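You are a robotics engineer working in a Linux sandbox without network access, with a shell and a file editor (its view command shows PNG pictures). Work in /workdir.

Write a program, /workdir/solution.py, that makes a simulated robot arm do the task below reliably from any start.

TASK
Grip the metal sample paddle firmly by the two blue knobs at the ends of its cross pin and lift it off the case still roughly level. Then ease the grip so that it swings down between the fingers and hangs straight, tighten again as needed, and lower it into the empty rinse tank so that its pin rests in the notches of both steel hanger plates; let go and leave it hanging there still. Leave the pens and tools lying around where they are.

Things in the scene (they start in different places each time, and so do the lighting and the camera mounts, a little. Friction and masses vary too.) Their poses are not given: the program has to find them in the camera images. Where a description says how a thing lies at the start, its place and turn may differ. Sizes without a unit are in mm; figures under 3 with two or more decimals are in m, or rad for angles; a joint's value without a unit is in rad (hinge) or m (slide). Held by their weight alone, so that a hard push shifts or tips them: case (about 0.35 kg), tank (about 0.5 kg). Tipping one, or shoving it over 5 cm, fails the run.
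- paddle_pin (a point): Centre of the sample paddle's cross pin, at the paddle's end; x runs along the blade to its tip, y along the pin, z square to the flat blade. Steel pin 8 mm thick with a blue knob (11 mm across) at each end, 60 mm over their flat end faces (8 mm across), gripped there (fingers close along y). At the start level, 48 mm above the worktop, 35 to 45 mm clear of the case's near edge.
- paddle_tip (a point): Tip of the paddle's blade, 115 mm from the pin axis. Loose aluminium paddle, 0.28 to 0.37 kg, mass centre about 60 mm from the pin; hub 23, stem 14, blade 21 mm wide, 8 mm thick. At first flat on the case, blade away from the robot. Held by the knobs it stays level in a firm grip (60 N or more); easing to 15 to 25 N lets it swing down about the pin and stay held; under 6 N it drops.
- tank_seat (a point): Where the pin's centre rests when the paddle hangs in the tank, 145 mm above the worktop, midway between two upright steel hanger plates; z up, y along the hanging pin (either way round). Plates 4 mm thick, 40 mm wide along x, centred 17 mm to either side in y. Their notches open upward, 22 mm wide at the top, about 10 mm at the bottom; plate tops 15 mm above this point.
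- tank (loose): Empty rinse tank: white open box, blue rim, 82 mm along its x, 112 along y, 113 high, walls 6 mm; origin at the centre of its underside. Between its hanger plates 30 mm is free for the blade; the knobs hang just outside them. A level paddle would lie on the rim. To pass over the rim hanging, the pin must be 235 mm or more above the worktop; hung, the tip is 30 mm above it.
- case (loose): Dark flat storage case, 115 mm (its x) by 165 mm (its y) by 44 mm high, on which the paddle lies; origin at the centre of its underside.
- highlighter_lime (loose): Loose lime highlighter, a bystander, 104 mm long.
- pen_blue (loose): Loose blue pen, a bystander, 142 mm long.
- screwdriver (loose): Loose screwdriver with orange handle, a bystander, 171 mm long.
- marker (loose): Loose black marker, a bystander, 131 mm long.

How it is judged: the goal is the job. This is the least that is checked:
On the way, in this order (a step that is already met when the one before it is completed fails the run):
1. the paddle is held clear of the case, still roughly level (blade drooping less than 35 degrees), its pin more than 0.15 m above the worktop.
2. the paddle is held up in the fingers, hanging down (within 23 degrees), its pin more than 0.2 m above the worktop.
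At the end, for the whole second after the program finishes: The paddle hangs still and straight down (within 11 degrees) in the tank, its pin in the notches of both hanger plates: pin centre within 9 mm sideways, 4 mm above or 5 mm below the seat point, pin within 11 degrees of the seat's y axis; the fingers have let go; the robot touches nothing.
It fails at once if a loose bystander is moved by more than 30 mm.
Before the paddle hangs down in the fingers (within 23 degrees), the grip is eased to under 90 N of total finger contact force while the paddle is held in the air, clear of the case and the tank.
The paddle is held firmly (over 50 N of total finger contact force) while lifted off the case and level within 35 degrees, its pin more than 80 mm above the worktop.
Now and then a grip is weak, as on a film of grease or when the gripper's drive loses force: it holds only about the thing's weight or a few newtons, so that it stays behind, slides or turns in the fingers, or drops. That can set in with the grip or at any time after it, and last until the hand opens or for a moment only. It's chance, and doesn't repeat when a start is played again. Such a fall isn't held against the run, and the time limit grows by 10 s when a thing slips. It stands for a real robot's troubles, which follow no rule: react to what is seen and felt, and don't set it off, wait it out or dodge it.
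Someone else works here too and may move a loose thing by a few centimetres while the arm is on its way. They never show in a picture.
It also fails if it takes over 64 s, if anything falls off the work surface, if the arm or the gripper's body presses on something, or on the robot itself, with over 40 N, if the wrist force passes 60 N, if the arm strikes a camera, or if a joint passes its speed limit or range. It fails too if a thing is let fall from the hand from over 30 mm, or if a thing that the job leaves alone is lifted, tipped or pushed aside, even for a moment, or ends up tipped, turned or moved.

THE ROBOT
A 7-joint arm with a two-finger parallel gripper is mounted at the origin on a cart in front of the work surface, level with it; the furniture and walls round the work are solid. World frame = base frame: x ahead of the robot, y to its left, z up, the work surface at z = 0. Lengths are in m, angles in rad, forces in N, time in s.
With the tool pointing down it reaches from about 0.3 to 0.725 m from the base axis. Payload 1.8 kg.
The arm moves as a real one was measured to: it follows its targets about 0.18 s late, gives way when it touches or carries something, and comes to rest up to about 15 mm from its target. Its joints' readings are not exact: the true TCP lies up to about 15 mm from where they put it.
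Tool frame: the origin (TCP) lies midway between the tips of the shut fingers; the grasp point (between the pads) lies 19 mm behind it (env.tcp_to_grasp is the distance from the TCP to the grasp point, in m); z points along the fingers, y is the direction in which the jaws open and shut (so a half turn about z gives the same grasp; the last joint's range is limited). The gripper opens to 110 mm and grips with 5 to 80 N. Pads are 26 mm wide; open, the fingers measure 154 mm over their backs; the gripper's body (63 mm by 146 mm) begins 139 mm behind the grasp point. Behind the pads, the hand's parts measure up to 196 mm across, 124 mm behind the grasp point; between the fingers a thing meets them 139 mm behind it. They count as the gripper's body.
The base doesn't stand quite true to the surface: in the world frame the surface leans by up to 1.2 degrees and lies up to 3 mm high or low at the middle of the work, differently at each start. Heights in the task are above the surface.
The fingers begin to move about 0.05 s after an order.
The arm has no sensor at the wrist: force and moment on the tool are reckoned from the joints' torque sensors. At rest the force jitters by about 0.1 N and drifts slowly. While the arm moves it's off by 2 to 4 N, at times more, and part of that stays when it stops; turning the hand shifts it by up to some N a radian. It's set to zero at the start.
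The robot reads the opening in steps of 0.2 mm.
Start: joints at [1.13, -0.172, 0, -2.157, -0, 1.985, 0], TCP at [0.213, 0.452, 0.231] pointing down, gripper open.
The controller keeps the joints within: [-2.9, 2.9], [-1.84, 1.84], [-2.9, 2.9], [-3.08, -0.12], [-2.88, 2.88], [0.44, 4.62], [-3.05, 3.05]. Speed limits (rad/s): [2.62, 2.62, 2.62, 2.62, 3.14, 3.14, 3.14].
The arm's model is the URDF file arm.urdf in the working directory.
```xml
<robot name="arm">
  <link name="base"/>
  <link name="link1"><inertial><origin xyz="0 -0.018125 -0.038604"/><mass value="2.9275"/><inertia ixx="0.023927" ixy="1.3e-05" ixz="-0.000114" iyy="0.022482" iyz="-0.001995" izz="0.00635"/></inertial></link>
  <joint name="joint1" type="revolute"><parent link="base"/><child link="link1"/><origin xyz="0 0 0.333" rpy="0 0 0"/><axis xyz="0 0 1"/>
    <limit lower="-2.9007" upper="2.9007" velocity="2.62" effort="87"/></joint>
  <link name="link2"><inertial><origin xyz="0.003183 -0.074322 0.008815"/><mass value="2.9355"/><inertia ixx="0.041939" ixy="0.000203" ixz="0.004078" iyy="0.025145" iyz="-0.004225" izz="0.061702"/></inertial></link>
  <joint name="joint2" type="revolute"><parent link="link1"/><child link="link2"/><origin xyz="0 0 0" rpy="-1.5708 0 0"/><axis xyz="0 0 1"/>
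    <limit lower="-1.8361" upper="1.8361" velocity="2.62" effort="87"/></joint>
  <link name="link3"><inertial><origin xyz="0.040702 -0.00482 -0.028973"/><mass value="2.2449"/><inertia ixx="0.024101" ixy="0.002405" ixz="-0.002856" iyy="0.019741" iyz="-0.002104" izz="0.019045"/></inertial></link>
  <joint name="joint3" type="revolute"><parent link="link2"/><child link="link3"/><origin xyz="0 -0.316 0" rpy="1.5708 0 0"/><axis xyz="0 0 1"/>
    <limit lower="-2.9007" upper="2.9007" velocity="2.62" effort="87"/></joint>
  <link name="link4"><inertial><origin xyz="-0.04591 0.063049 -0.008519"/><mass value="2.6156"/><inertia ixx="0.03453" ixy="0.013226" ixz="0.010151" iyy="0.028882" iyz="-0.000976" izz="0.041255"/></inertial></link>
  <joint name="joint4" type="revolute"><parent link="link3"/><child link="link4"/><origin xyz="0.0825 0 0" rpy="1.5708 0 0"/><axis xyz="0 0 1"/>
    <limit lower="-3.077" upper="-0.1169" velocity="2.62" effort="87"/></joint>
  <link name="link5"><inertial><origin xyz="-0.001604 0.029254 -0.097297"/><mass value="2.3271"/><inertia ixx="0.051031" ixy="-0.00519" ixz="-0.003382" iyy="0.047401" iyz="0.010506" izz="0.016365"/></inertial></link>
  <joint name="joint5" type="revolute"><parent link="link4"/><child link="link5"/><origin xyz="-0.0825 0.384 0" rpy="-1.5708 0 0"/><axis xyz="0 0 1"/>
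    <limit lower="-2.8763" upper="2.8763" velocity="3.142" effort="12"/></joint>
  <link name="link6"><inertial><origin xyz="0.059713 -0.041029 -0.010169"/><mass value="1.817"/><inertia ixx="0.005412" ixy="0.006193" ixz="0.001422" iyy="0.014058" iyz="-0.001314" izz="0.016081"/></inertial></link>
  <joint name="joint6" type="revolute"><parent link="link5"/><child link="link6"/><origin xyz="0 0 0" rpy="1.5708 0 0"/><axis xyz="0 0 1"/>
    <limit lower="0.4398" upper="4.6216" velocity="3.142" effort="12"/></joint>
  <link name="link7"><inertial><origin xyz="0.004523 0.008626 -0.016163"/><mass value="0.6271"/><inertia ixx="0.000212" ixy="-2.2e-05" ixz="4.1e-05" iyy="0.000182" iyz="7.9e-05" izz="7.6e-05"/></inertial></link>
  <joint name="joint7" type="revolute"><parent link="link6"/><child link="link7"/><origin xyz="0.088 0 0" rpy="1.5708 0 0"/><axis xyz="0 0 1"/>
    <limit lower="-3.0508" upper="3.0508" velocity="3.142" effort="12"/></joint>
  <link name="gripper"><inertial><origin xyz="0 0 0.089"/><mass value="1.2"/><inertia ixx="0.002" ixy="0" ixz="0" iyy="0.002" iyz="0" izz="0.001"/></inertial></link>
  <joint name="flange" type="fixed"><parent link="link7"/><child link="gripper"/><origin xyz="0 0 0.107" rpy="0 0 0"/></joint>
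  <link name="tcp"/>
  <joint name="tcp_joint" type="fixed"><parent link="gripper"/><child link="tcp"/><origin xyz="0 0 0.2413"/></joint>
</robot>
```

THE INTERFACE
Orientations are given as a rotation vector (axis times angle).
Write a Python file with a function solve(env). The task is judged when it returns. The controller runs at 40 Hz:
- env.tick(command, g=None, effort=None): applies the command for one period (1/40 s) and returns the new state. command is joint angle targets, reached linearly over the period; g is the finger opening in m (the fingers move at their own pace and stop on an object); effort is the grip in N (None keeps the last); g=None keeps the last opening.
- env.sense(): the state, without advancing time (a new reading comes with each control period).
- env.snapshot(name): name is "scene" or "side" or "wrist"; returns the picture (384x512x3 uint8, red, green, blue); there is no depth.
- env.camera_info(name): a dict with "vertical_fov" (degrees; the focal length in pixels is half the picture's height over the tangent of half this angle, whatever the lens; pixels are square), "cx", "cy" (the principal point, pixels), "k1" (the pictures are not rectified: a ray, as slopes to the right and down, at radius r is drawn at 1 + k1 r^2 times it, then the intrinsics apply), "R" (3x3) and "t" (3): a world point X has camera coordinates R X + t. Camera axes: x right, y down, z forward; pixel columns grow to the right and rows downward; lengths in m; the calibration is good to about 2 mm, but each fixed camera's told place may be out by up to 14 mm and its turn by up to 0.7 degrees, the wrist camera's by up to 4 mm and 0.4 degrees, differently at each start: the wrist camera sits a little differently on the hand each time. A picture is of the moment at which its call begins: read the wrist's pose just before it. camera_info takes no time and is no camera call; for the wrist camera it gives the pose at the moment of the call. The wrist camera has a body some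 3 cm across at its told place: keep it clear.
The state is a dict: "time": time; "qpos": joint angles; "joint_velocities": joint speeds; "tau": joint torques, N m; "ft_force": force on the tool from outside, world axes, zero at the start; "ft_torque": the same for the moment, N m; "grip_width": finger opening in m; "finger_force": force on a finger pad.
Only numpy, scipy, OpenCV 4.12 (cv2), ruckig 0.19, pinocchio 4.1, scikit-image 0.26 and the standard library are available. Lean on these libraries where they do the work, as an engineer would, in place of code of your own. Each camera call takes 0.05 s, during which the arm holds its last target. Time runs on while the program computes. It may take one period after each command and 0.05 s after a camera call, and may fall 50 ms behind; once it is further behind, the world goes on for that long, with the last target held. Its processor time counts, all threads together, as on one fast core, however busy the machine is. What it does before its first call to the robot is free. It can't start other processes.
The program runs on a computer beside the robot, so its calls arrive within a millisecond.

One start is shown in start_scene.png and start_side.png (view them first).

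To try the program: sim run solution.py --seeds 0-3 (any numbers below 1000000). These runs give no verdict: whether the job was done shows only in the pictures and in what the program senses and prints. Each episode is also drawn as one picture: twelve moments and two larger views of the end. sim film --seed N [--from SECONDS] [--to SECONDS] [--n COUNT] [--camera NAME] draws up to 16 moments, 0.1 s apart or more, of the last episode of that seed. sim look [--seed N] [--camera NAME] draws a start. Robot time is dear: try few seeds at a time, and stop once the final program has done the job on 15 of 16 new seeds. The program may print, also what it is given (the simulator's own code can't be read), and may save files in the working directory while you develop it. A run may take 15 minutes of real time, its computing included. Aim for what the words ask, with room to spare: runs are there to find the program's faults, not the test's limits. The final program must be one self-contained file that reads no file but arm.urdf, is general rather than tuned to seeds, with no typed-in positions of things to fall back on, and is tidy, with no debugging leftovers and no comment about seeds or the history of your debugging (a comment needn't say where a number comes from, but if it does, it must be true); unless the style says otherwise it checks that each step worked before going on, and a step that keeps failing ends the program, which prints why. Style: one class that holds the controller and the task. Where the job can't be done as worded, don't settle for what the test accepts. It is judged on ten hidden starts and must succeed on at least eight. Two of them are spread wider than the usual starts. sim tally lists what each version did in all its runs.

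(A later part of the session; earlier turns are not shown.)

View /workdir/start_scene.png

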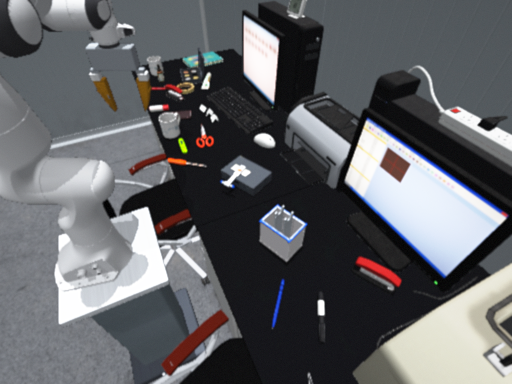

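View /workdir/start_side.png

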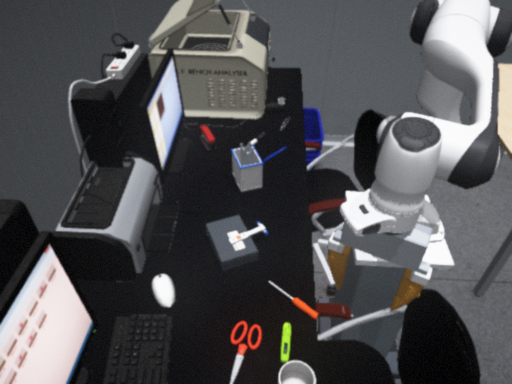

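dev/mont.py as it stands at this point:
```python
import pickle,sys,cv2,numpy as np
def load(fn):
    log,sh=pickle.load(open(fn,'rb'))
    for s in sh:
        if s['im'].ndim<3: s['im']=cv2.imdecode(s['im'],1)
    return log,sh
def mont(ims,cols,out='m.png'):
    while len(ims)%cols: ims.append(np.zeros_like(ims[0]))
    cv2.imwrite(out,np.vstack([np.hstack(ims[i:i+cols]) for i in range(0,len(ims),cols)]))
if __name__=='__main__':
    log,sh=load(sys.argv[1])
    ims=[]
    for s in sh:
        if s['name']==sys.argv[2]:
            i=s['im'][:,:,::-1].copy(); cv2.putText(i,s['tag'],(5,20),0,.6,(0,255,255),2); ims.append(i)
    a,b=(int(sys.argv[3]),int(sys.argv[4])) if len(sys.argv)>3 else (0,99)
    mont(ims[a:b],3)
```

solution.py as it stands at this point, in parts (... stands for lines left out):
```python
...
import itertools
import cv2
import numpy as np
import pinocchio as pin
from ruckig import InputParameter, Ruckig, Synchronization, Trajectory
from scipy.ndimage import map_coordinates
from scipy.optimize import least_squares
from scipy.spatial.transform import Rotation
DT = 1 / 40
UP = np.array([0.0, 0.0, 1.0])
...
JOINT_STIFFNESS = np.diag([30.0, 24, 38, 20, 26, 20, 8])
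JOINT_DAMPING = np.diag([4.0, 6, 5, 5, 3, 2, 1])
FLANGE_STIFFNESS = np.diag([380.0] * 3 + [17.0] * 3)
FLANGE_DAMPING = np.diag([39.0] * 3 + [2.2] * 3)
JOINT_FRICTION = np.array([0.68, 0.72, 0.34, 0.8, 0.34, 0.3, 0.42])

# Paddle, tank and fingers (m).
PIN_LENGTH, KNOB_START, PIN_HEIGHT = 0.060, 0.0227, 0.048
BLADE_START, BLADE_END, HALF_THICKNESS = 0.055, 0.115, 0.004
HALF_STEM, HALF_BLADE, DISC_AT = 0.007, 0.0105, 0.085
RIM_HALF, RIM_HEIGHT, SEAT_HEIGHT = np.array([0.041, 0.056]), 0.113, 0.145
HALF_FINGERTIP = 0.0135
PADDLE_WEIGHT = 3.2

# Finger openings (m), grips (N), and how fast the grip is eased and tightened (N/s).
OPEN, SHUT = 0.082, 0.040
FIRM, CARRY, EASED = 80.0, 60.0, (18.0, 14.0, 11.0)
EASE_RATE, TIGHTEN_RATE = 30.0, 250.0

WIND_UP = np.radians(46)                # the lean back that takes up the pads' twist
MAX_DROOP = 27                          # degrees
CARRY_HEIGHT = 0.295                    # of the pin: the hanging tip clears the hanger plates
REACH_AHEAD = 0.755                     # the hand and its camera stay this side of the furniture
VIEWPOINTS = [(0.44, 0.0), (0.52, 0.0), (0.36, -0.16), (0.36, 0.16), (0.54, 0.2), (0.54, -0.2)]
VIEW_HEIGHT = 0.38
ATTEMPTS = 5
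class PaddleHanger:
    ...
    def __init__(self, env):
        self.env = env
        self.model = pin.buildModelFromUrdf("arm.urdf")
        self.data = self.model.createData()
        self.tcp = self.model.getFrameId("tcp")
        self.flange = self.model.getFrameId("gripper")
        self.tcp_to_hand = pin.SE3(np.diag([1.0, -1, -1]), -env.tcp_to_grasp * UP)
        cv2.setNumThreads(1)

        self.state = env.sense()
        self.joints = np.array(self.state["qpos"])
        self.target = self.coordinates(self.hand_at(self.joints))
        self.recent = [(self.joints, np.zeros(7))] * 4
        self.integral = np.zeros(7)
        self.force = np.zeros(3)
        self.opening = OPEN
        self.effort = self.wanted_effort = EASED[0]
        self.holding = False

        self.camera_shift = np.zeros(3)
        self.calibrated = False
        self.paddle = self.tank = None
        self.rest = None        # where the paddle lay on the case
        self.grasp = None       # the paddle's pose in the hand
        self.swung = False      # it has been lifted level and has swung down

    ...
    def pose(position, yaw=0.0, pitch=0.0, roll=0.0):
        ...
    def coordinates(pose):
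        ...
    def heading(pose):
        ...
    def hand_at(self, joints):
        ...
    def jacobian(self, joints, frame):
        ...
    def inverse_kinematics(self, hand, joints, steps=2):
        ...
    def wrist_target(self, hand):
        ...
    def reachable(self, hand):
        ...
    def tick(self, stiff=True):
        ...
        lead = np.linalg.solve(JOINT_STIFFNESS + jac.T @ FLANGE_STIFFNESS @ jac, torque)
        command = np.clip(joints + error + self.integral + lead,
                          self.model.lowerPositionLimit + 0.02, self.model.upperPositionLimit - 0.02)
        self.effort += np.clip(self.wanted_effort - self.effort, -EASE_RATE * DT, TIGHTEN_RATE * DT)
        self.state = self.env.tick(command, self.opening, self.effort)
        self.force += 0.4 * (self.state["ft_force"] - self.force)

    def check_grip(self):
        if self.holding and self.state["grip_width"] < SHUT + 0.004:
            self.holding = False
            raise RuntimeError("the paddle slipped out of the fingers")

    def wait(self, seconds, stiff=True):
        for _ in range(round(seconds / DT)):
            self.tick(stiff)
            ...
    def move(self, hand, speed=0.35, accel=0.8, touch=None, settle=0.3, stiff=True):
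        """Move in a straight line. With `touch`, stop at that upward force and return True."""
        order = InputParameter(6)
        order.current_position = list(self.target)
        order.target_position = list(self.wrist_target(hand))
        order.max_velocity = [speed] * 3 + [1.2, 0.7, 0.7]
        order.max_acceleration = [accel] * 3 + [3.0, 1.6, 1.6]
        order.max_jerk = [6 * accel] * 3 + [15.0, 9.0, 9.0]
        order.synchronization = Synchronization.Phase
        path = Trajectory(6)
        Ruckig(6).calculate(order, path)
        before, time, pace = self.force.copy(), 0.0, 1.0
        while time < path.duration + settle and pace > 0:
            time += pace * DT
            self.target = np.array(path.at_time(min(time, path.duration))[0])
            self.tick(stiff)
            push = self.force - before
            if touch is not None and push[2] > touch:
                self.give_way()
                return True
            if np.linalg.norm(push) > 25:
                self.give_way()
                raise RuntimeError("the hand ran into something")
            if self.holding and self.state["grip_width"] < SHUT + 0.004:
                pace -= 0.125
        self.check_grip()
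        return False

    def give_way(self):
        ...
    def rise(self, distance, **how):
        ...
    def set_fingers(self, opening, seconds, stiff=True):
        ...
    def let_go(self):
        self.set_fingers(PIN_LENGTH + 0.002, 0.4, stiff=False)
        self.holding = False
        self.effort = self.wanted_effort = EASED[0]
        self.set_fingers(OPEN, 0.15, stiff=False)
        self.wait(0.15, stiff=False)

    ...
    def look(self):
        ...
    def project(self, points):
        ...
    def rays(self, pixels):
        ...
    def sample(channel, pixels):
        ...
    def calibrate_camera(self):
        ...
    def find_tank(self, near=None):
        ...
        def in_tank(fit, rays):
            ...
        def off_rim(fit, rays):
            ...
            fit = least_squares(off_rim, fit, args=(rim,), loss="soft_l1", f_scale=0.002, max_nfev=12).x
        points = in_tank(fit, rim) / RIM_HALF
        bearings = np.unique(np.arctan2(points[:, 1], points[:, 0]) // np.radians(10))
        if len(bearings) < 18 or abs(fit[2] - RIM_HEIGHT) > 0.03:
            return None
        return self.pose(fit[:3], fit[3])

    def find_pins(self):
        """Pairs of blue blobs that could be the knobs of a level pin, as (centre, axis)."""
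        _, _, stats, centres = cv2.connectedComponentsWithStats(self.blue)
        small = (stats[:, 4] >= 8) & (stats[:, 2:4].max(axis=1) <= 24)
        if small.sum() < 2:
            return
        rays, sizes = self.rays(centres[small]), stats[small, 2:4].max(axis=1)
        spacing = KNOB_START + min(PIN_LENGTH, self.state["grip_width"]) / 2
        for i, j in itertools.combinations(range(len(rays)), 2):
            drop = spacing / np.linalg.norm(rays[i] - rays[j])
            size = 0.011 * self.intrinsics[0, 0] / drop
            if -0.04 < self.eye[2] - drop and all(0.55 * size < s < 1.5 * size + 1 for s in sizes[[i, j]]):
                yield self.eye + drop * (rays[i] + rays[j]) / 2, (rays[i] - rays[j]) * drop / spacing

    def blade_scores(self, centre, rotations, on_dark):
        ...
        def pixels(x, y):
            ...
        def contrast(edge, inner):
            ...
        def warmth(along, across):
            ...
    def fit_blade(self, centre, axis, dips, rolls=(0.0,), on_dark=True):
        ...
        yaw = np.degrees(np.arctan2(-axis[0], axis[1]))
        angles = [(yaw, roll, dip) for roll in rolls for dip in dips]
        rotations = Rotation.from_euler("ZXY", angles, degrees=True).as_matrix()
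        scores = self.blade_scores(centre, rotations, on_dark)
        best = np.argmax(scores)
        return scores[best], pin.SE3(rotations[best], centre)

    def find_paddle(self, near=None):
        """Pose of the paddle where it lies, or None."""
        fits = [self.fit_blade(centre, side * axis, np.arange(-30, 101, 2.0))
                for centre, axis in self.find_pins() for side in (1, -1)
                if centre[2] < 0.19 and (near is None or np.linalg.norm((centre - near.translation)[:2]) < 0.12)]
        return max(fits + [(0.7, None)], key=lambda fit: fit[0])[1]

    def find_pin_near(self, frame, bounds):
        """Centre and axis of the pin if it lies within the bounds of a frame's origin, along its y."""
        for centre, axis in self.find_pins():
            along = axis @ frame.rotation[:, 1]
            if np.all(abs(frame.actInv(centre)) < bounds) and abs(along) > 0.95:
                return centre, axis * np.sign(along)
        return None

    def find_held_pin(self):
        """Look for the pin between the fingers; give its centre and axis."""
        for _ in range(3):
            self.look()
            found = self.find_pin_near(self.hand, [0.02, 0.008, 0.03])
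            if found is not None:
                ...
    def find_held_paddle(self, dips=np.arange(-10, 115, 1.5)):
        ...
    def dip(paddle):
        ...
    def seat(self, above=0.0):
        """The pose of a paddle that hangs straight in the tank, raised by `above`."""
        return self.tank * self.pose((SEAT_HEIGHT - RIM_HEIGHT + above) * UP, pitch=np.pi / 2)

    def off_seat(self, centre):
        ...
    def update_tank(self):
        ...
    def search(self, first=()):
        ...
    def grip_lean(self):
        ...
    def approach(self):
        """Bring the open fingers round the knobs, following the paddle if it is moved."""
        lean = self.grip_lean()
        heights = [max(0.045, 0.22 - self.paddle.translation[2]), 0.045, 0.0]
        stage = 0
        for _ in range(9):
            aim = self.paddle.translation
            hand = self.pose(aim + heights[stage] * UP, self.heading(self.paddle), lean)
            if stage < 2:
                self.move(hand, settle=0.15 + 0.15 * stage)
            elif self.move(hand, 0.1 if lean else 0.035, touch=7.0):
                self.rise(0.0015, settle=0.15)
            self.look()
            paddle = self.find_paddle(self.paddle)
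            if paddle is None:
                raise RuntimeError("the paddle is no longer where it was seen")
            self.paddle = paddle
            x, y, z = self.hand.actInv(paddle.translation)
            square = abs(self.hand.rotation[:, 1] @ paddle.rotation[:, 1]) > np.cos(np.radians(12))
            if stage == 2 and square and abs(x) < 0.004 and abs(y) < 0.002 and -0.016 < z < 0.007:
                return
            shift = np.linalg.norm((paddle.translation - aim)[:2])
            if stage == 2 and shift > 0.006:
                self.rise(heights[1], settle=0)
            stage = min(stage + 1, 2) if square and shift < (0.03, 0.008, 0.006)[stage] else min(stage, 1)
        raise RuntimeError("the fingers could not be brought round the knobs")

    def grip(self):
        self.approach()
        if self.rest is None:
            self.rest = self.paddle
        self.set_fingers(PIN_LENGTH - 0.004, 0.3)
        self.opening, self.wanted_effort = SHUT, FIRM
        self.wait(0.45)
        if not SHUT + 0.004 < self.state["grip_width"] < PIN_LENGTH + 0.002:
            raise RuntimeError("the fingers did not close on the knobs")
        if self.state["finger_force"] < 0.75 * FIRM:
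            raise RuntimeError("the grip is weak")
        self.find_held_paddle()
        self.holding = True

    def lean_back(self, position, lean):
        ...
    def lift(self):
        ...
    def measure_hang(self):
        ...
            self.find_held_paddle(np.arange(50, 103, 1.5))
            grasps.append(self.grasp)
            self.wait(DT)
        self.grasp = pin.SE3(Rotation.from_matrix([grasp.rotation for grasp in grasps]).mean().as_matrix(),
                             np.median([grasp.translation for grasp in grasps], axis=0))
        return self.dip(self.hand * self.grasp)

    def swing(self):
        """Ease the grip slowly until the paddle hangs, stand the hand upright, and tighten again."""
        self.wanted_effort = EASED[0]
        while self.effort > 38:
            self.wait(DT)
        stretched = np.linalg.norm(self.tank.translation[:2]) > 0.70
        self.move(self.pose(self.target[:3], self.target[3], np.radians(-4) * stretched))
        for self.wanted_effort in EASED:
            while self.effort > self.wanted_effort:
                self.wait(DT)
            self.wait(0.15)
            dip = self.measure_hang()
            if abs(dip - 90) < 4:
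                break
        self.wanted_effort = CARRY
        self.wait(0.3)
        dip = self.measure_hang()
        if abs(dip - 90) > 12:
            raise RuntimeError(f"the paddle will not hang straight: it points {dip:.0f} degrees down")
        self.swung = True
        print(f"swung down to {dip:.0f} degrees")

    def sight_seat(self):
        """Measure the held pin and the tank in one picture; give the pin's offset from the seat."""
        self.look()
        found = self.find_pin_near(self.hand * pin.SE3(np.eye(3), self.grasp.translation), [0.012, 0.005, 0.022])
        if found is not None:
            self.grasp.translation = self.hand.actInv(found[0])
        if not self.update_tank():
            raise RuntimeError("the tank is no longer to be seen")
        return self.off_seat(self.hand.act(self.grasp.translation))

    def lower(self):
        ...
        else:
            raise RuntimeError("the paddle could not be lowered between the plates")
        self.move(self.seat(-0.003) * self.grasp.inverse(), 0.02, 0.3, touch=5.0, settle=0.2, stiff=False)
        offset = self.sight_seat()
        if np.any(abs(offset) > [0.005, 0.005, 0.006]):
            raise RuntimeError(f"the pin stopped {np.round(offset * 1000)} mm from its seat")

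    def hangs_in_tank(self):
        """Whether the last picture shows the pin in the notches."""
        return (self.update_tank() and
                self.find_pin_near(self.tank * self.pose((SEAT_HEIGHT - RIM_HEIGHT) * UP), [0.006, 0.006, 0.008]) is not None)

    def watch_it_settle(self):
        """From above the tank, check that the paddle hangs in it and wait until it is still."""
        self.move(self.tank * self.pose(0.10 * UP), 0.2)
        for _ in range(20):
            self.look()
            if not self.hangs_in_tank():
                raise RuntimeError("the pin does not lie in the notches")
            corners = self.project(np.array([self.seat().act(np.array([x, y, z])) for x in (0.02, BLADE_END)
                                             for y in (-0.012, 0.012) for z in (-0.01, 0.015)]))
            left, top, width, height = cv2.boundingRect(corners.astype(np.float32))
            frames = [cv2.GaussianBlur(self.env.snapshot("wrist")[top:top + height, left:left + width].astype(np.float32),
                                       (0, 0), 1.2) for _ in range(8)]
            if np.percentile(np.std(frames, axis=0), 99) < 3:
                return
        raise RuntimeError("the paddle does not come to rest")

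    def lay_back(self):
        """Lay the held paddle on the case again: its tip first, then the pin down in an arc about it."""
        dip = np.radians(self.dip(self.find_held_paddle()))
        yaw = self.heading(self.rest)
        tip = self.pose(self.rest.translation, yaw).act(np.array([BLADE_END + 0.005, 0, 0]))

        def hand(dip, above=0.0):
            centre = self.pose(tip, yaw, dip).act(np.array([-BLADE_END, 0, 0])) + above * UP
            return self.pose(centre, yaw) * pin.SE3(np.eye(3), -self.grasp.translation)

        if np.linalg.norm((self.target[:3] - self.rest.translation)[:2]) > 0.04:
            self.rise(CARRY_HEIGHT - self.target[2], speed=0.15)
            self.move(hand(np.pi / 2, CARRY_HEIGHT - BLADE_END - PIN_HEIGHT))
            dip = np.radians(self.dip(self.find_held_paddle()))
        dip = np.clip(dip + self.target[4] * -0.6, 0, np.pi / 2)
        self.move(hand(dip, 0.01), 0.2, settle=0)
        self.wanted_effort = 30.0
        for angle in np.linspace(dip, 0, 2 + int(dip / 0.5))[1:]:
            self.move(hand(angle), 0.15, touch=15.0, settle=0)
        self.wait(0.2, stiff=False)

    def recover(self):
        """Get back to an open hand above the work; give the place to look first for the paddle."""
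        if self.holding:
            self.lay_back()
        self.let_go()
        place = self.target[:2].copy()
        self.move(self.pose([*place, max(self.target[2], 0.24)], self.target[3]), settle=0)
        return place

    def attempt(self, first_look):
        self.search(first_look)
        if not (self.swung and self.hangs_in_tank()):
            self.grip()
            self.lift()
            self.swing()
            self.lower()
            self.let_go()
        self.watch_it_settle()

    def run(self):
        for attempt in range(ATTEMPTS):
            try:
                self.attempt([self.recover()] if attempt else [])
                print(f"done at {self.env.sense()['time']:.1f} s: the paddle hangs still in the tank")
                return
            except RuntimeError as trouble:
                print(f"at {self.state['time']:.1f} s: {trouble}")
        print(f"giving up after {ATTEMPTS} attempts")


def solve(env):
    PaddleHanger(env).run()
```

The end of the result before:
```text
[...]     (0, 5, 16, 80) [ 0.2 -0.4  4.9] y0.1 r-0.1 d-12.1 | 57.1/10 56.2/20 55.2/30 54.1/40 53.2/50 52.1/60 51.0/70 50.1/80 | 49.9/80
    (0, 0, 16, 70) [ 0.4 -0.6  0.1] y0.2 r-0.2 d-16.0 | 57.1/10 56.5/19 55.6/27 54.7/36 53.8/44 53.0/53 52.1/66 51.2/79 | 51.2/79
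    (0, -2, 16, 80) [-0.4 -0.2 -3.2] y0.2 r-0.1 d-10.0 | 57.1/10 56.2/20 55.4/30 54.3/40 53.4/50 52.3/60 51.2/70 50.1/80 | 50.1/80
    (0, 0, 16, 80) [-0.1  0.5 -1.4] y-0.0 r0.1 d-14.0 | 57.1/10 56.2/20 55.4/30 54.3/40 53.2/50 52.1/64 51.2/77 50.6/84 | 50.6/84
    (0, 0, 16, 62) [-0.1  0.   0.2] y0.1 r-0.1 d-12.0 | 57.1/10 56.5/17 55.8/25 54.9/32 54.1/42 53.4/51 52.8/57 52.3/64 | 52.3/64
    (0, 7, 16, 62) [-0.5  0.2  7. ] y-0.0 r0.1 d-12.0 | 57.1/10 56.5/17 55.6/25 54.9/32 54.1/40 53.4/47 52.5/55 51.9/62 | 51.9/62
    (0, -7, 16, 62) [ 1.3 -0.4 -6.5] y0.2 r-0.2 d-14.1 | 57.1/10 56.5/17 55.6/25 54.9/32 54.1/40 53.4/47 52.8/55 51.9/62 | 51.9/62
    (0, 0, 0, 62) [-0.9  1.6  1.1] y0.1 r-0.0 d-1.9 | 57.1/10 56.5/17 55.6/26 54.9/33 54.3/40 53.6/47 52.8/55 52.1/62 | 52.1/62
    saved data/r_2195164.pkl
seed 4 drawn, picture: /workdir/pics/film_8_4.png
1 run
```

```bash
cd /workdir; python3 - <<'E'
import sys;sys.path.insert(0,'dev')
import numpy as np
from mont import *
np.set_printoptions(precision=1,suppress=True,linewidth=200)
log,sh=load('data/r_2194203.pkl')
for a,b in ((14.2,14.75),(29.55,30.6),(37.9,38.6)):
  print(*['%.2f g%.0f e%.0f %.1f/%.1f |'%(l['time'],l['g']*1e3,l['eff'],l['grip_width']*1e3,l['finger_force']) for l in log if a<l['time']<b]);print()
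E
sim tally
```

View /workdir/pics/part_4_4.png

```text
14.22 g43 e80 41.2/55.1 | 14.25 g44 e80 41.2/55.1 | 14.28 g45 e80 42.3/46.5 | 14.30 g46 e80 43.2/42.0 | 14.32 g48 e80 44.3/37.0 | 14.35 g49 e80 45.3/32.7 | 14.38 g50 e80 46.7/28.3 | 14.40 g52 e80 47.7/23.8 | 14.43 g53 e80 49.1/20.1 | 14.45 g54 e80 50.1/16.8 | 14.47 g56 e80 51.4/14.6 | 14.50 g57 e80 52.8/12.2 | 14.53 g58 e80 53.8/9.1 | 14.55 g59 e80 55.2/6.9 | 14.57 g61 e80 56.5/4.7 | 14.60 g62 e80 57.8/2.5 | 14.62 g62 e18 58.9/1.0 | 14.65 g66 e18 60.2/0.0 | 14.68 g70 e18 60.8/0.0 | 14.70 g74 e18 62.8/0.0 | 14.72 g78 e18 65.6/0.0 |

29.57 g60 e18 67.8/1.3 | 29.60 g58 e18 65.6/1.3 | 29.62 g56 e18 63.4/1.3 | 29.65 g40 e24 61.3/1.7 | 29.68 g40 e30 59.1/2.2 | 29.70 g40 e37 54.9/13.5 | 29.73 g40 e43 49.3/32.2 | 29.75 g40 e49 45.8/44.7 | 29.77 g40 e56 43.8/44.0 | 29.80 g40 e62 42.7/46.4 | 29.82 g40 e68 42.1/47.1 | 29.85 g40 e74 41.4/34.2 | 29.88 g40 e80 41.2/34.4 | 29.90 g40 e80 41.0/34.3 | 29.93 g40 e80 41.0/34.2 | 29.95 g40 e80 40.8/34.1 | 29.98 g40 e80 40.8/34.1 | 30.00 g40 e80 40.8/34.1 | 30.02 g40 e80 40.8/34.1 | 30.05 g40 e80 40.8/34.1 | 30.07 g40 e80 40.8/34.1 | 30.10 g42 e80 40.8/34.1 | 30.12 g43 e80 40.8/34.1 | 30.15 g45 e80 41.6/29.6 | 30.18 g46 e80 42.5/26.8 | 30.20 g47 e80 43.6/24.3 | 30.23 g49 e80 44.7/22.0 | 30.25 g50 e80 46.0/20.1 | 30.27 g51 e80 47.1/18.8 | 30.30 g53 e80 48.4/17.4 | 30.32 g54 e80 49.7/15.9 | 30.35 g55 e80 50.8/14.4 | 30.38 g57 e80 52.1/13.0 | 30.40 g58 e80 53.4/12.9 | 30.43 g59 e80 54.7/12.9 | 30.45 g61 e80 56.0/12.8 | 30.48 g62 e80 57.3/12.8 | 30.50 g61 e18 58.6/12.8 | 30.52 g66 e18 60.0/12.8 | 30.55 g70 e18 60.6/12.7 | 30.57 g74 e18 62.6/12.7 |

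37.92 g67 e18 74.1/0.7 | 37.95 g65 e18 71.9/0.6 | 37.98 g62 e18 70.0/0.7 | 38.00 g60 e18 67.8/0.7 | 38.02 g58 e18 65.6/0.6 | 38.05 g56 e18 63.4/0.7 | 38.08 g40 e24 61.3/1.0 | 38.10 g40 e30 59.1/1.3 | 38.12 g40 e37 54.9/12.0 | 38.15 g40 e43 49.3/30.3 | 38.17 g40 e49 45.8/42.4 | 38.20 g40 e56 43.8/41.5 | 38.23 g40 e62 42.7/43.3 | 38.25 g40 e68 41.9/43.8 | 38.27 g40 e74 41.4/30.9 | 38.30 g40 e80 41.2/31.3 | 38.33 g40 e80 41.0/31.1 | 38.35 g40 e80 40.8/30.9 | 38.38 g40 e80 40.8/30.9 | 38.40 g40 e80 40.8/30.8 | 38.42 g40 e80 40.8/30.8 | 38.45 g40 e80 40.8/30.8 | 38.48 g40 e80 40.8/30.8 | 38.50 g40 e80 40.8/30.8 |

version 1, dev/p0.py: 1 runs, on seeds 0; peak wrist force 0 N, highest fall 0 mm, largest shift of a thing to be left alone 0 mm
version 2, dev/p1.py: 1 runs, on seeds 0; peak wrist force 2 N, highest fall 0 mm, largest shift of a thing to be left alone 0 mm
version 3, dev/run.py: 1 runs, on seeds 1; peak wrist force 6 N, highest fall 3 mm, largest shift of a thing to be left alone 0 mm
version 4, dev/run.py: 1 runs, on seeds 1; peak wrist force 5 N, highest fall 0 mm, largest shift of a thing to be left alone 0 mm
version 5, dev/run.py: 1 runs, on seeds 2; peak wrist force 5 N, highest fall 1 mm, largest shift of a thing to be left alone 0 mm
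version 6, dev/run.py: 2 runs, on seeds 3-4; peak wrist force 16 N, highest fall 18 mm, largest shift of a thing to be left alone 40 mm
version 7, dev/run.py: 1 runs, on seeds 4; peak wrist force 2 N, highest fall 0 mm, largest shift of a thing to be left alone 0 mm
The program as it stands hasn't run.
```

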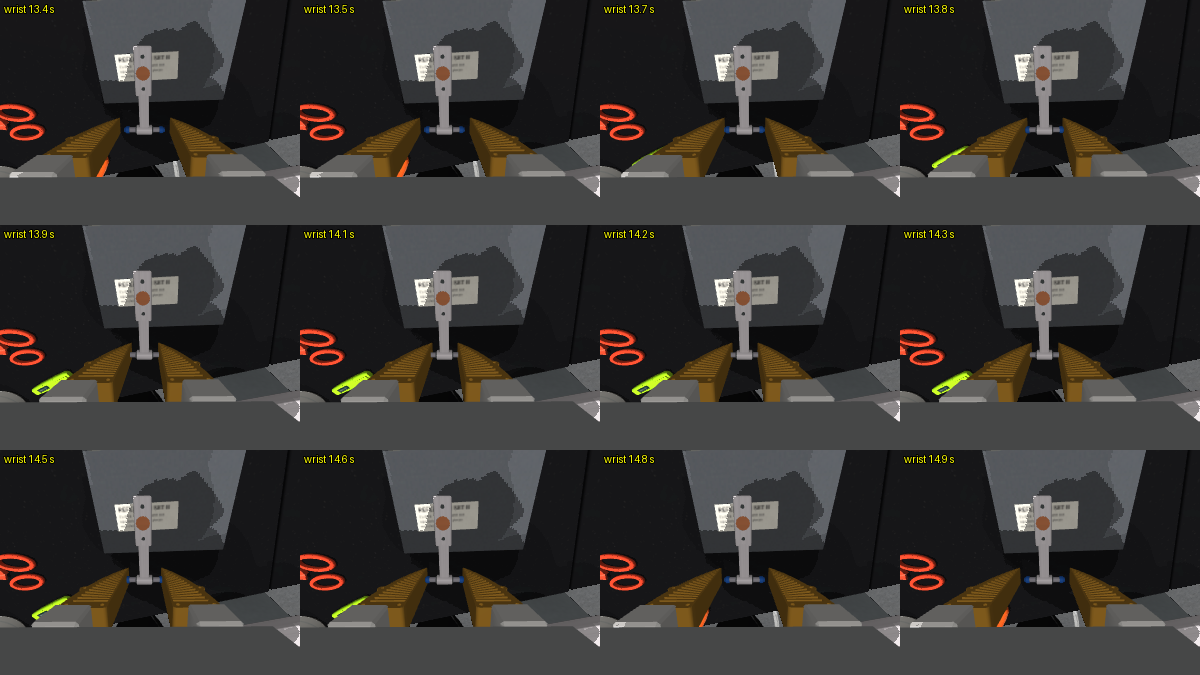

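```bash
cd /workdir; cat > dev/e4.py <<'E'
def solve(env):
    s=PaddleHanger(env); s.search()
    try: s.grip(); print('fine',s.state['grip_width'],s.state['finger_force']); return
    except RuntimeError as e: print(e,s.state['grip_width'],s.state['finger_force'])
    for wide,dz in ((.082,0),(.11,0),(.11,7),(.11,-7)):
        s.let_go(); s.opening=wide; s.wait(1.); s.opening=OPEN; s.wait(.3); s.look(); p=s.find_paddle(s.paddle)
        s.move(s.pose(p.translation,s.heading(p),np.radians(16))*s.pose([0,0,-dz*1e-3]),.1,settle=.25)
        s.set_fingers(.058,.2); s.opening=.046; s.effort=s.wanted_effort=10; s.wait(.1); o=[]
        for e in np.linspace(10,62,8): s.effort=s.wanted_effort=e; s.wait(.1); o.append('%.1f/%.0f'%(s.state['grip_width']*1e3,s.state['finger_force']))
        print(wide,dz,*o)
E
cat solution.py dev/trace.py dev/e4.py dev/rec.py > dev/run.py; sim run dev/run.py --seeds 4
```

```text
seed 4: ran (7.97 s, 0.05 s of it while the program computed)
  peaks (forces smoothed over 0.04 s; joint_speed as a share of its limit): {'wrist_N': 2.52, 'joint_speed': 0.49}
  printed:
     1.9 calibrate_camera True [-2.  -0.6  0.3]
     2.0 search [427.2 205.5  58.4] y-17.0 r0.0 d0.0 T [ 518.4 -170.9  120.8] y-15.2 r0.0 d0.0
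     2.0 grip_lean 16
     5.8 approach [425.1 212.   50.7] y-16.8 r0.0 d2.0 in hand [-1.  -0.2 -2. ] y-0.6 r0.1 d-13.9
     6.6 grip [-0.1  0.1  1.1] y0.1 r-0.0 d-15.2
    fine 0.050140000000000004 90.42771209031343
    saved data/r_2196064.pkl
seed 4 drawn, picture: /workdir/pics/film_9_4.png
1 run
```

```bash
cd /workdir; cat > dev/ed.py <<'E'
s=open('/workdir/solution.py').read()
def rep(a,b,n=1):
    global s
    assert s.count(a)==n,(s.count(a),a)
    s=s.replace(a,b)
def cut(a,b,new):
    global s
    i=s.index(a);j=s.index(b,i);s=s[:i]+new+s[j:]
def save(): open('/workdir/solution.py','w').write(s)
E
python3 - <<'E'
exec(open('dev/ed.py').read())
rep("0.060, 0.0227, 0.048","0.060, 0.0235, 0.048")
rep('''OPEN, SHUT = 0.082, 0.040
FIRM, CARRY, EASED = 80.0, 60.0, (18.0, 14.0, 11.0)
EASE_RATE, TIGHTEN_RATE = 30.0, 250.0

WIND_UP = np.radians(46) ''','''WIDE, OPEN, SHUT = 0.110, 0.082, 0.045
FIRM, CARRY, EASED = 70.0, 55.0, 16.0
EASE_RATE, TIGHTEN_RATE = 30.0, 200.0

GRIP_DEPTH = 0.0065                     # of the pin behind the grasp point, in case it slides
WIND_UP = np.radians(49) ''')
rep("self.wanted_effort = EASED[0]\n        self.holding","self.wanted_effort = EASED\n        self.holding")
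rep("self.effort = self.wanted_effort = EASED[0]\n","self.effort = self.wanted_effort = EASED\n")
rep('''        self.swung = False ''','''        self.hang = np.pi / 2   # the dip at which it hangs in the hand
        self.swung = False ''')
rep('''    def check_grip(self):
        if self.holding and self.state["grip_width"] < SHUT + 0.004:
''','''    def lost_hold(self):
        return self.holding and self.state["grip_width"] < SHUT + 0.002 and self.state["finger_force"] < 3

    def check_grip(self):
        if self.lost_hold():
''')
rep('''            if self.holding and self.state["grip_width"] < SHUT + 0.004:
                pace''','''            if self.lost_hold():
                pace''')
rep('''        self.set_fingers(PIN_LENGTH + 0.002, 0.4, stiff=False)
        self.holding = False
''','''        self.set_fingers(max(self.state["grip_width"], PIN_LENGTH + 0.002), 0.4, stiff=False)
        self.holding = False
''')
rep('''    def find_pins(self):
        """Pairs of blue blobs that could be the knobs of a level pin, as (centre, axis)."""
        _, _, stats, centres = cv2.connectedComponentsWithStats(self.blue)
''','''    def find_pins(self):
        """Pairs of blue blobs that could be the knobs of a level pin, as (centre, axis)."""
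        blue = self.blue
        if self.state["grip_width"] < PIN_LENGTH:   # gripped knobs are tall; a rim behind them is not
            blue = cv2.morphologyEx(blue, cv2.MORPH_OPEN, np.ones((7, 1), np.uint8))
        _, _, stats, centres = cv2.connectedComponentsWithStats(blue)
''')
cut("    def find_paddle(","    def find_pin_near",'''    def find_paddle(self, near=None):
        """Pose of the paddle where it lies, or None."""
        fits = [(0.7, None)]
        for centre, axis in self.find_pins():
            if centre[2] > 0.19 or near is not None and np.linalg.norm((centre - near.translation)[:2]) > 0.12:
                continue
            dips = np.arange(-30, 91, 2.0)
            dips = dips[BLADE_END * np.sin(np.radians(dips)) < centre[2] + 0.015]
            on_dark = self.tank is None or np.linalg.norm(self.off_seat(centre)) > 0.07
            fits += [self.fit_blade(centre, side * axis, dips, on_dark=on_dark) for side in (1, -1)]
        paddle = max(fits, key=lambda fit: fit[0])[1]
        if paddle is not None and self.dip(paddle) > 70 and np.cos(self.heading(paddle)) < 0:
            return paddle * self.pose(np.zeros(3), roll=np.pi)
        return paddle

''')
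rep('''        """The pose of a paddle that hangs straight in the tank, raised by `above`."""
        return self.tank * self.pose((SEAT_HEIGHT - RIM_HEIGHT + above) * UP, pitch=np.pi / 2)
''','''        """The pose of the hanging paddle in the tank, raised by `above`."""
        return self.tank * self.pose((SEAT_HEIGHT - RIM_HEIGHT + above) * UP, pitch=self.hang)
''')
rep('''self.heading(self.paddle), lean)
            if stage < 2:''','''self.heading(self.paddle), lean) * self.pose(-GRIP_DEPTH * UP)
            if stage < 2:''')
rep("heights = [max(0.045, 0.22 - self.paddle.translation[2]), 0.045, 0.0]","heights = [max(0.05, 0.22 - self.paddle.translation[2]), 0.05, 0.0]")
rep("-0.016 < z < 0.007:","-0.016 < z < GRIP_DEPTH + 0.005:")
rep('''        if not SHUT + 0.004 < self.state["grip_width"] < PIN_LENGTH + 0.002:
            raise RuntimeError("the fingers did not close on the knobs")
        if self.state["finger_force"] < 0.75 * FIRM:
            raise RuntimeError("the grip is weak")
''','''        if self.state["grip_width"] > PIN_LENGTH + 0.002:
            raise RuntimeError("the fingers did not close on the knobs")
        if self.state["finger_force"] < 0.75 * FIRM:
            raise RuntimeError(f"the grip is only {self.state['finger_force']:.0f} N")
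''')
cut("    def swing(","    def sight_seat",'''    def swing(self):
        """Ease the grip slowly until the paddle hangs, then tighten it again.

        Friction stops the blade a little short of plumb. Standing the hand upright from its
        backward lean draws it the rest of the way.
        """
        place, yaw = self.target[:3].copy(), self.target[3]
        self.wanted_effort = EASED
        self.move(self.lean_back(place, np.radians(-25)), settle=0)
        self.wait((self.effort - EASED) / EASE_RATE + 0.2)
        self.move(self.pose(place, yaw), settle=0.1)
        self.wanted_effort = CARRY
        self.wait(0.25)
        dip = self.measure_hang()
        stretched = np.linalg.norm(self.tank.translation[:2]) > 0.68
        trim = np.clip(1.8 * (90 - dip), -5, 0 if stretched else 8)
        if abs(dip - 90) > 3 and trim:
            self.move(self.pose(place, yaw, np.radians(trim)))
            dip = self.measure_hang()
        if abs(dip - 90) > 11:
            raise RuntimeError(f"the paddle will not hang straight: it points {dip:.0f} degrees down")
        self.hang, self.swung = np.radians(dip), True
        print(f"swung down to {dip:.0f} degrees")

''')
cut("    def hangs_in_tank(","def solve(env)",'''    def hangs_in_tank(self):
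        """Look from above the tank whether the pin lies in the notches."""
        self.move(self.tank * self.pose(0.11 * UP), 0.2)
        self.look()
        self.update_tank()
        notches = self.tank * self.pose((SEAT_HEIGHT - RIM_HEIGHT) * UP)
        return self.find_pin_near(notches, [0.006, 0.006, 0.008]) is not None

    def watch_it_settle(self):
        """Wait until the blade no longer moves in the pictures."""
        self.hang = np.pi / 2
        corners = itertools.product((0.02, BLADE_END), (-0.012, 0.012), (-0.01, 0.015))
        pixels = self.project(np.array([self.seat().act(np.array(corner)) for corner in corners]))
        left, top, width, height = cv2.boundingRect(pixels.astype(np.float32))
        for _ in range(25):
            frames = [self.env.snapshot("wrist")[top:top + height, left:left + width] for _ in range(8)]
            frames = [cv2.GaussianBlur(frame.astype(np.float32), (0, 0), 1.2) for frame in frames]
            if np.percentile(np.std(frames, axis=0), 99) < 2.5:
                return
        raise RuntimeError("the paddle does not come to rest")

    def lay_back(self):
        """Lay the held paddle on the case again: its tip first, then the pin in an arc about the tip."""
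        yaw = self.heading(self.rest)
        tip = self.pose(self.rest.translation, yaw).act(np.array([BLADE_END + 0.005, 0, -HALF_THICKNESS]))

        def hand(dip, above=0.0):
            centre = self.pose(tip, yaw, dip).act(np.array([-BLADE_END, 0, HALF_THICKNESS]))
            return self.pose(centre - self.grasp.translation[2] * UP + above * UP, yaw)

        if np.linalg.norm((self.target[:3] - self.rest.translation)[:2]) > 0.03:
            self.rise(max(0.0, CARRY_HEIGHT - self.target[2]), speed=0.15, settle=0)
            self.move(self.pose([*self.rest.translation[:2], CARRY_HEIGHT], yaw), settle=0)
        self.move(self.pose(self.target[:3], yaw), settle=0.1)
        dip = np.radians(np.clip(self.dip(self.find_held_paddle()), 0, 90))
        self.move(hand(dip, 0.008), 0.2, settle=0)
        self.wanted_effort = 25.0
        if dip > np.radians(55):
            self.move(hand(dip, -0.004), 0.03, touch=4.5, settle=0, stiff=False)
        for angle in np.linspace(dip, 0, 2 + int(dip / 0.45))[1:]:
            self.move(hand(angle), 0.15, 1.2, touch=15.0, settle=0, stiff=False)
        self.wait(0.2, stiff=False)

    def recover(self):
        """Get back to an empty, open hand above the work."""
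        if self.holding:
            self.lay_back()
        self.let_go()
        self.move(self.pose([*self.target[:2], max(self.target[2], 0.24)], self.target[3]), settle=0)
        self.set_fingers(WIDE, 0.1)
        self.wait(0.3)
        self.opening = OPEN

    def attempt(self, again):
        if again:
            self.recover()
        over_tank = self.swung and np.linalg.norm(self.off_seat(self.target[:3])[:2]) < 0.04
        if not (over_tank and self.hangs_in_tank()):
            self.search([self.target[:2].copy()] if again else [])
            self.grip()
            self.lift()
            self.swing()
            self.lower()
            self.let_go()
            if not self.hangs_in_tank():
                raise RuntimeError("the pin does not lie in the notches")
        self.watch_it_settle()

    def run(self):
        for attempt in range(ATTEMPTS):
            try:
                self.attempt(again=attempt > 0)
                print(f"done at {self.env.sense()['time']:.1f} s: the paddle hangs still in the tank")
                return
            except RuntimeError as trouble:
                print(f"at {self.env.sense()['time']:.1f} s: {trouble}")
        print(f"giving up after {ATTEMPTS} attempts")


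''')
save()
E
cat >> dev/trace.py <<'E'
_g=PaddleHanger.grip
def _grip(s):
    try: _g(s)
    except RuntimeError:
        print('   w/ff',*['%.1f/%.0f'%(l['grip_width']*1e3,l['finger_force']) for l in s.env.log[-20:]]); raise
PaddleHanger.grip=_grip
E
cat solution.py dev/trace.py dev/rec.py > dev/run.py; sim run dev/run.py --seeds 4-7
```

```text
seed 4: ran (27.59 s, 0.42 s of it while the program computed)
  peaks (forces smoothed over 0.04 s; joint_speed as a share of its limit): {'wrist_N': 4.61, 'joint_speed': 0.57}
  printed:
     1.9 calibrate_camera True [-2.  -0.6  0.3]
     2.0 search [426.  208.7  50.5] y-17.0 r0.0 d0.0 T [ 518.8 -170.8  121.1] y-15.1 r0.0 d0.0
     2.0 grip_lean 16
     5.8 approach [423.6 212.7  48.6] y-16.5 r0.0 d2.0 in hand [-1.  -0.   7.2] y0.0 r-0.0 d-13.9
     6.7 grip [-0.2  0.2  9.5] y0.1 r-0.1 d-11.0
    lifted, drooping by 12 degrees
     11.3 lift [-0.2  0.1  9.8] y-0.2 r0.1 d47.6 lean -35
     15.4 measure_hang [-0.1  0.1  9.7] y-0.2 r-0.4 d91.1 e55
    swung down to 91 degrees
     17.6 sight_seat [  1.2   3.4 153.2] g [-0.1  0.2  9.7] T [ 516.2 -173.1  117.9] y-14.9  F [ 2.4  4.4 -2.9]
     18.2 sight_seat [  0.9   0.5 150.9] g [-0.1  0.2  9.5] T [ 515.8 -173.2  116.5] y-14.9  F [ 2.9  3.3 -2.6]
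     19.1 sight_seat [ -0.3   0.2 137.2] g [-0.1  0.2  9.5] T [ 515.9 -173.1  117. ] y-14.8  F [ 1.3  4.3 -2.2]
     20.6 sight_seat [-0.2 -0.7 85. ] g [-0.1  0.2  9.6] T [ 516.3 -172.6  116.7] y-15.0  F [ 2.1  4.7 -2.8]
     22.0 sight_seat [ 0.7 -1.2 30.2] g [-0.1  0.2  9.7] T [ 515.7 -171.7  116. ] y-14.8  F [ 1.9  5.6 -0.8]
     23.0 sight_seat [ 0.  -0.7  4. ] g [-0.2  0.2  9.7] T [ 516.  -171.4  117. ] y-14.8  F [ 3.   4.5 -3.4]
     23.5 sight_seat [ 0.2 -0.5  2.3] g [-0.2  0.2  9.8] T [ 515.8 -171.2  116.3] y-15.3  F [0.4 3.8 1.7]
     25.4 hangs_in_tank True [array([-2. ,  0. , -5.2])]
    done at 25.9 s: the paddle hangs still in the tank
    saved data/r_2197199.pkl
seed 5: ran (27.77 s, 0.54 s of it while the program computed)
  peaks (forces smoothed over 0.04 s; joint_speed as a share of its limit): {'wrist_N': 6.7, 'joint_speed': 0.69}
  printed:
     1.9 calibrate_camera True [-4.3  0.6 -1.6]
     2.0 search [462.7 -90.9  43.9] y-26.7 r0.0 d-2.0 T [610.2 118.8 120.5] y-21.4 r0.0 d0.0
     2.0 grip_lean 16
     5.8 approach [458.8 -87.3  44.2] y-26.2 r0.0 d8.0 in hand [-0.5  0.5  7.4] y0.4 r-0.1 d-7.9
     6.6 grip [0.2 0.2 9.6] y0.1 r-0.0 d-10.5
    lifted, drooping by 20 degrees
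     11.3 lift [0.1 0.3 8.8] y0.5 r0.1 d52.7 lean -33
     15.4 measure_hang [-0.2  0.5  8.2] y0.4 r0.3 d90.0 e55
    swung down to 90 degrees
     17.0 sight_seat [ -0.2  -2.1 155.7] g [-0.2  0.5  8. ] T [610.6 121.9 115.2] y-21.2 r0. F [ 3.  -0.8 -1.7]
     17.8 sight_seat [ -0.6   1.1 149.8] g [-0.2  0.5  7.9] T [610.5 121.8 114.7] y-21.2 r0. F [ 2.9 -1.8 -4.4]
     18.6 sight_seat [  0.3   0.2 137.3] g [0.1 0.4 8.5] T [610.2 122.  115.6] y-21.0 r0. F [ 3.1 -1.6 -2.4]
     20.1 sight_seat [ 0.9 -0.4 84.7] g [0.2 0.3 8.6] T [609.7 122.5 115.6] y-20.4 r0. F [ 4.9 -1.9 -2. ]
     21.5 sight_seat [ 0.5 -0.3 30.4] g [0.1 0.4 8.7] T [609.3 123.1 114.8] y-20.8 r0. F [ 5.8 -2.6 -1.8]
     22.6 sight_seat [ 0.7 -0.1  5.4] g [0.2 0.4 8.7] T [609.1 123.5 114.5] y-20.5 r0. F [ 3.5 -0.9 -2.8]
     23.2 sight_seat [ 0.5 -0.4  3.4] g [0.3 0.2 9.8] T [608.9 123.5 114.3] y-20.3 r0. F [ 1.6 -3.2  2.3]
     25.1 hangs_in_tank True [array([-1.1, -0.5, -2.2])]
    done at 25.9 s: the paddle hangs still in the tank
    saved data/r_2197200.pkl
seed 6: ran (27.18 s, 0.43 s of it while the program computed)
  peaks (forces smoothed over 0.04 s; joint_speed as a share of its limit): {'wrist_N': 4.87, 'joint_speed': 0.59}
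  printed:
     1.9 calibrate_camera True [-0.6  0.5 -5.1]
     2.0 search [478.3 173.3  47.6] y-11.3 r0.0 d2.0 T [ 594.  -136.4  116.8] y-8.0 r0.0 d0.0
     2.0 grip_lean 16
     5.8 approach [476.1 174.1  50.8] y-11.3 r-0.0 d4.0 in hand [-0.2  0.3  8.5] y0.2 r-0.1 d-11.9
     6.6 grip [0.4 0.2 9.7] y0.4 r-0.1 d-12.0
    lifted, drooping by 16 degrees
     11.2 lift [0.3 0.2 9.6] y-0.1 r0.2 d51.0 lean -35
     15.3 measure_hang [0.1 0.2 9.6] y0.9 r-0.1 d89.1 e55
    swung down to 89 degrees
     17.2 sight_seat [  1.8   2.1 152.6] g [0.1 0.2 9.5] T [ 591.3 -137.9  114.3] y-7.8 r F [ 0.1 -3.2 -3.7]
     17.9 sight_seat [  0.3   0.4 148.4] g [-0.   0.2  8.9] T [ 591.4 -138.3  115.2] y-8.3 r F [ 0.3 -2.8 -4.7]
     18.8 sight_seat [ -0.    0.1 139.3] g [0.1 0.2 9.7] T [ 591.4 -137.9  114.6] y-8.1 r F [ 0.7 -3.1 -2.4]
     20.2 sight_seat [ 0.3 -0.5 85.6] g [ 0.5  0.3 10.3] T [ 591.6 -137.5  114.2] y-7.9 r F [ 1.1 -2.1 -1.3]
     21.7 sight_seat [ 0.  -1.3 28.5] g [ 0.5  0.3 10.3] T [ 591.7 -136.7  115.1] y-7.8 r F [ 1.6 -3.5 -2. ]
     22.7 sight_seat [ 1.1 -0.8  5.5] g [ 0.5  0.3 10.3] T [ 591.1 -136.2  114.8] y-8.0 r F [-0.9 -2.8 -4.6]
     23.1 sight_seat [ 0.1 -0.2  2.7] g [ 0.4  0.3 10.3] T [ 591.2 -136.5  114.7] y-7.8 r F [-1.1 -3.2  0.4]
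     25.0 hangs_in_tank True [array([-1.7, -0.4, -2.5])]
    done at 25.4 s: the paddle hangs still in the tank
    saved data/r_2197200.pkl
seed 7: ran (56.66 s, 0.78 s of it while the program computed)
  peaks (forces smoothed over 0.04 s; joint_speed as a share of its limit): {'wrist_N': 5.81, 'joint_speed': 0.49}
  printed:
     1.9 calibrate_camera True [-0.6 -1.5 -2. ]
     2.0 search [ 393.2 -209.    45.7] y-24.1 r0.0 d0.0 T [474.2  71.7 118.8] y14.7 r0.0 d-0.0
     2.0 grip_lean 36
     6.8 approach [ 387.6 -205.6   45.2] y-23.1 r0.0 d4.0 in hand [-0.5  0.8  6.7] y0.1 r0.2 d-32.0
       w/ff 51.2/70 51.0/70 51.0/70 51.0/70 51.0/70 51.0/70 51.0/70 51.0/70 51.0/70 51.0/70 51.0/70 51.0/70 51.0/70 51.0/70 51.0/70 51.0/70 51.0/70 51.0/70 51.0/70 51.0/70
    at 8.1 s: the knobs are not between the fingers
     11.9 search [ 388.9 -210.6   39.8] y-24.1 r-0.0 d-4.0 T [470.4  65.8 119.5] y15.0 r0.0 d-0.0
     11.9 grip_lean 36
     16.1 approach [ 387.9 -205.7   45.3] y-22.7 r0.0 d4.0 in hand [-0.5 -0.1  7.2] y0.2 r-0.3 d-31.9
       w/ff 51.2/70 51.0/70 51.0/70 51.0/70 51.0/70 51.0/70 51.0/70 51.0/70 51.0/70 51.0/70 51.0/70 51.0/70 51.0/70 51.0/70 51.0/70 51.0/70 51.0/70 51.0/70 51.0/70 51.0/70
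    at 17.4 s: the knobs are not between the fingers
     21.3 search [ 389.  -210.5   38.5] y-24.1 r0.0 d-2.0 T [470.3  65.4 120.1] y14.9 r0.0 d-0.0
     21.3 grip_lean 36
     25.5 approach [ 387.9 -205.6   45.2] y-22.8 r0.0 d4.0 in hand [-0.5 -0.   7.2] y0.3 r-0.3 d-31.9
       w/ff 51.2/70 51.0/70 51.0/70 51.0/70 51.0/70 51.0/70 51.0/70 51.0/70 51.0/70 51.0/70 51.0/70 51.0/70 51.0/70 51.0/70 51.0/70 51.0/70 51.0/70 51.0/70 51.0/70 51.0/70
    at 26.8 s: the knobs are not between the fingers
     30.7 search [ 389.3 -210.    40.3] y-24.3 r0.0 d-2.0 T [470.3  66.  119.4] y14.9 r0.0 d-0.0
     30.7 grip_lean 36
     34.9 approach [ 387.7 -205.2   45.1] y-23.1 r-0.0 d2.0 in hand [-0.4 -0.1  6.9] y0.1 r-0.2 d-33.9
     35.7 grip [ 0.8  0.2 10.3] y0.3 r-0.3 d-36.1
    lifted, drooping by 9 degrees
     40.3 lift [0.7 0.3 9.5] y0.7 r0.1 d22.0 lean -13
     44.4 measure_hang [ 0.9  0.2 10.3] y0.7 r0.8 d88.8 e55
    swung down to 89 degrees
     46.2 sight_seat [ -7.1  -5.4 153. ] g [ 0.7  0.1 10.1] T [474.9  72.8 116.1] y14.5 r0.0 F [-0.3 -3.4 -2.2]
     47.0 sight_seat [  0.8  -0.3 150.5] g [ 0.7  0.1 10.1] T [474.5  72.9 115.2] y14.5 r0.0 F [-1.  -2.  -4.3]
     47.9 sight_seat [ -0.2  -0.4 135.1] g [ 0.7  0.1 10.1] T [475.   73.1 117.9] y14.7 r0.0 F [ 1.1 -0.9 -3.9]
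     49.2 sight_seat [ 0.7 -0.8 86.1] g [ 0.7  0.1 10.1] T [474.2  73.7 116.3] y14.8 r0.0 F [ 0.3 -2.1 -2.4]
     50.7 sight_seat [-0.6 -0.9 28.8] g [ 0.7  0.1 10.1] T [474.5  74.7 116.9] y14.9 r0.0 F [ 0.4 -1.9 -1.3]
     51.8 sight_seat [ 1.  -0.1  5.7] g [ 0.7  0.1 10.1] T [473.8  74.8 116.1] y14.8 r0.0 F [ 0.2 -1.4 -2.4]
     52.2 sight_seat [ 0.7 -0.3  4.3] g [ 0.7  0.1 10.2] T [473.7  75.  116. ] y14.8 r0.0 F [-1.8 -3.2  3. ]
     54.1 hangs_in_tank True [array([-1.2,  0.2, -2. ])]
    done at 54.6 s: the paddle hangs still in the tank
    saved data/r_2197199.pkl
seed 4 drawn, picture: /workdir/pics/film_13_4.png
seed 5 drawn, picture: /workdir/pics/film_13_5.png
seed 6 drawn, picture: /workdir/pics/film_13_6.png
seed 7 drawn, picture: /workdir/pics/film_13_7.png
4 run
```

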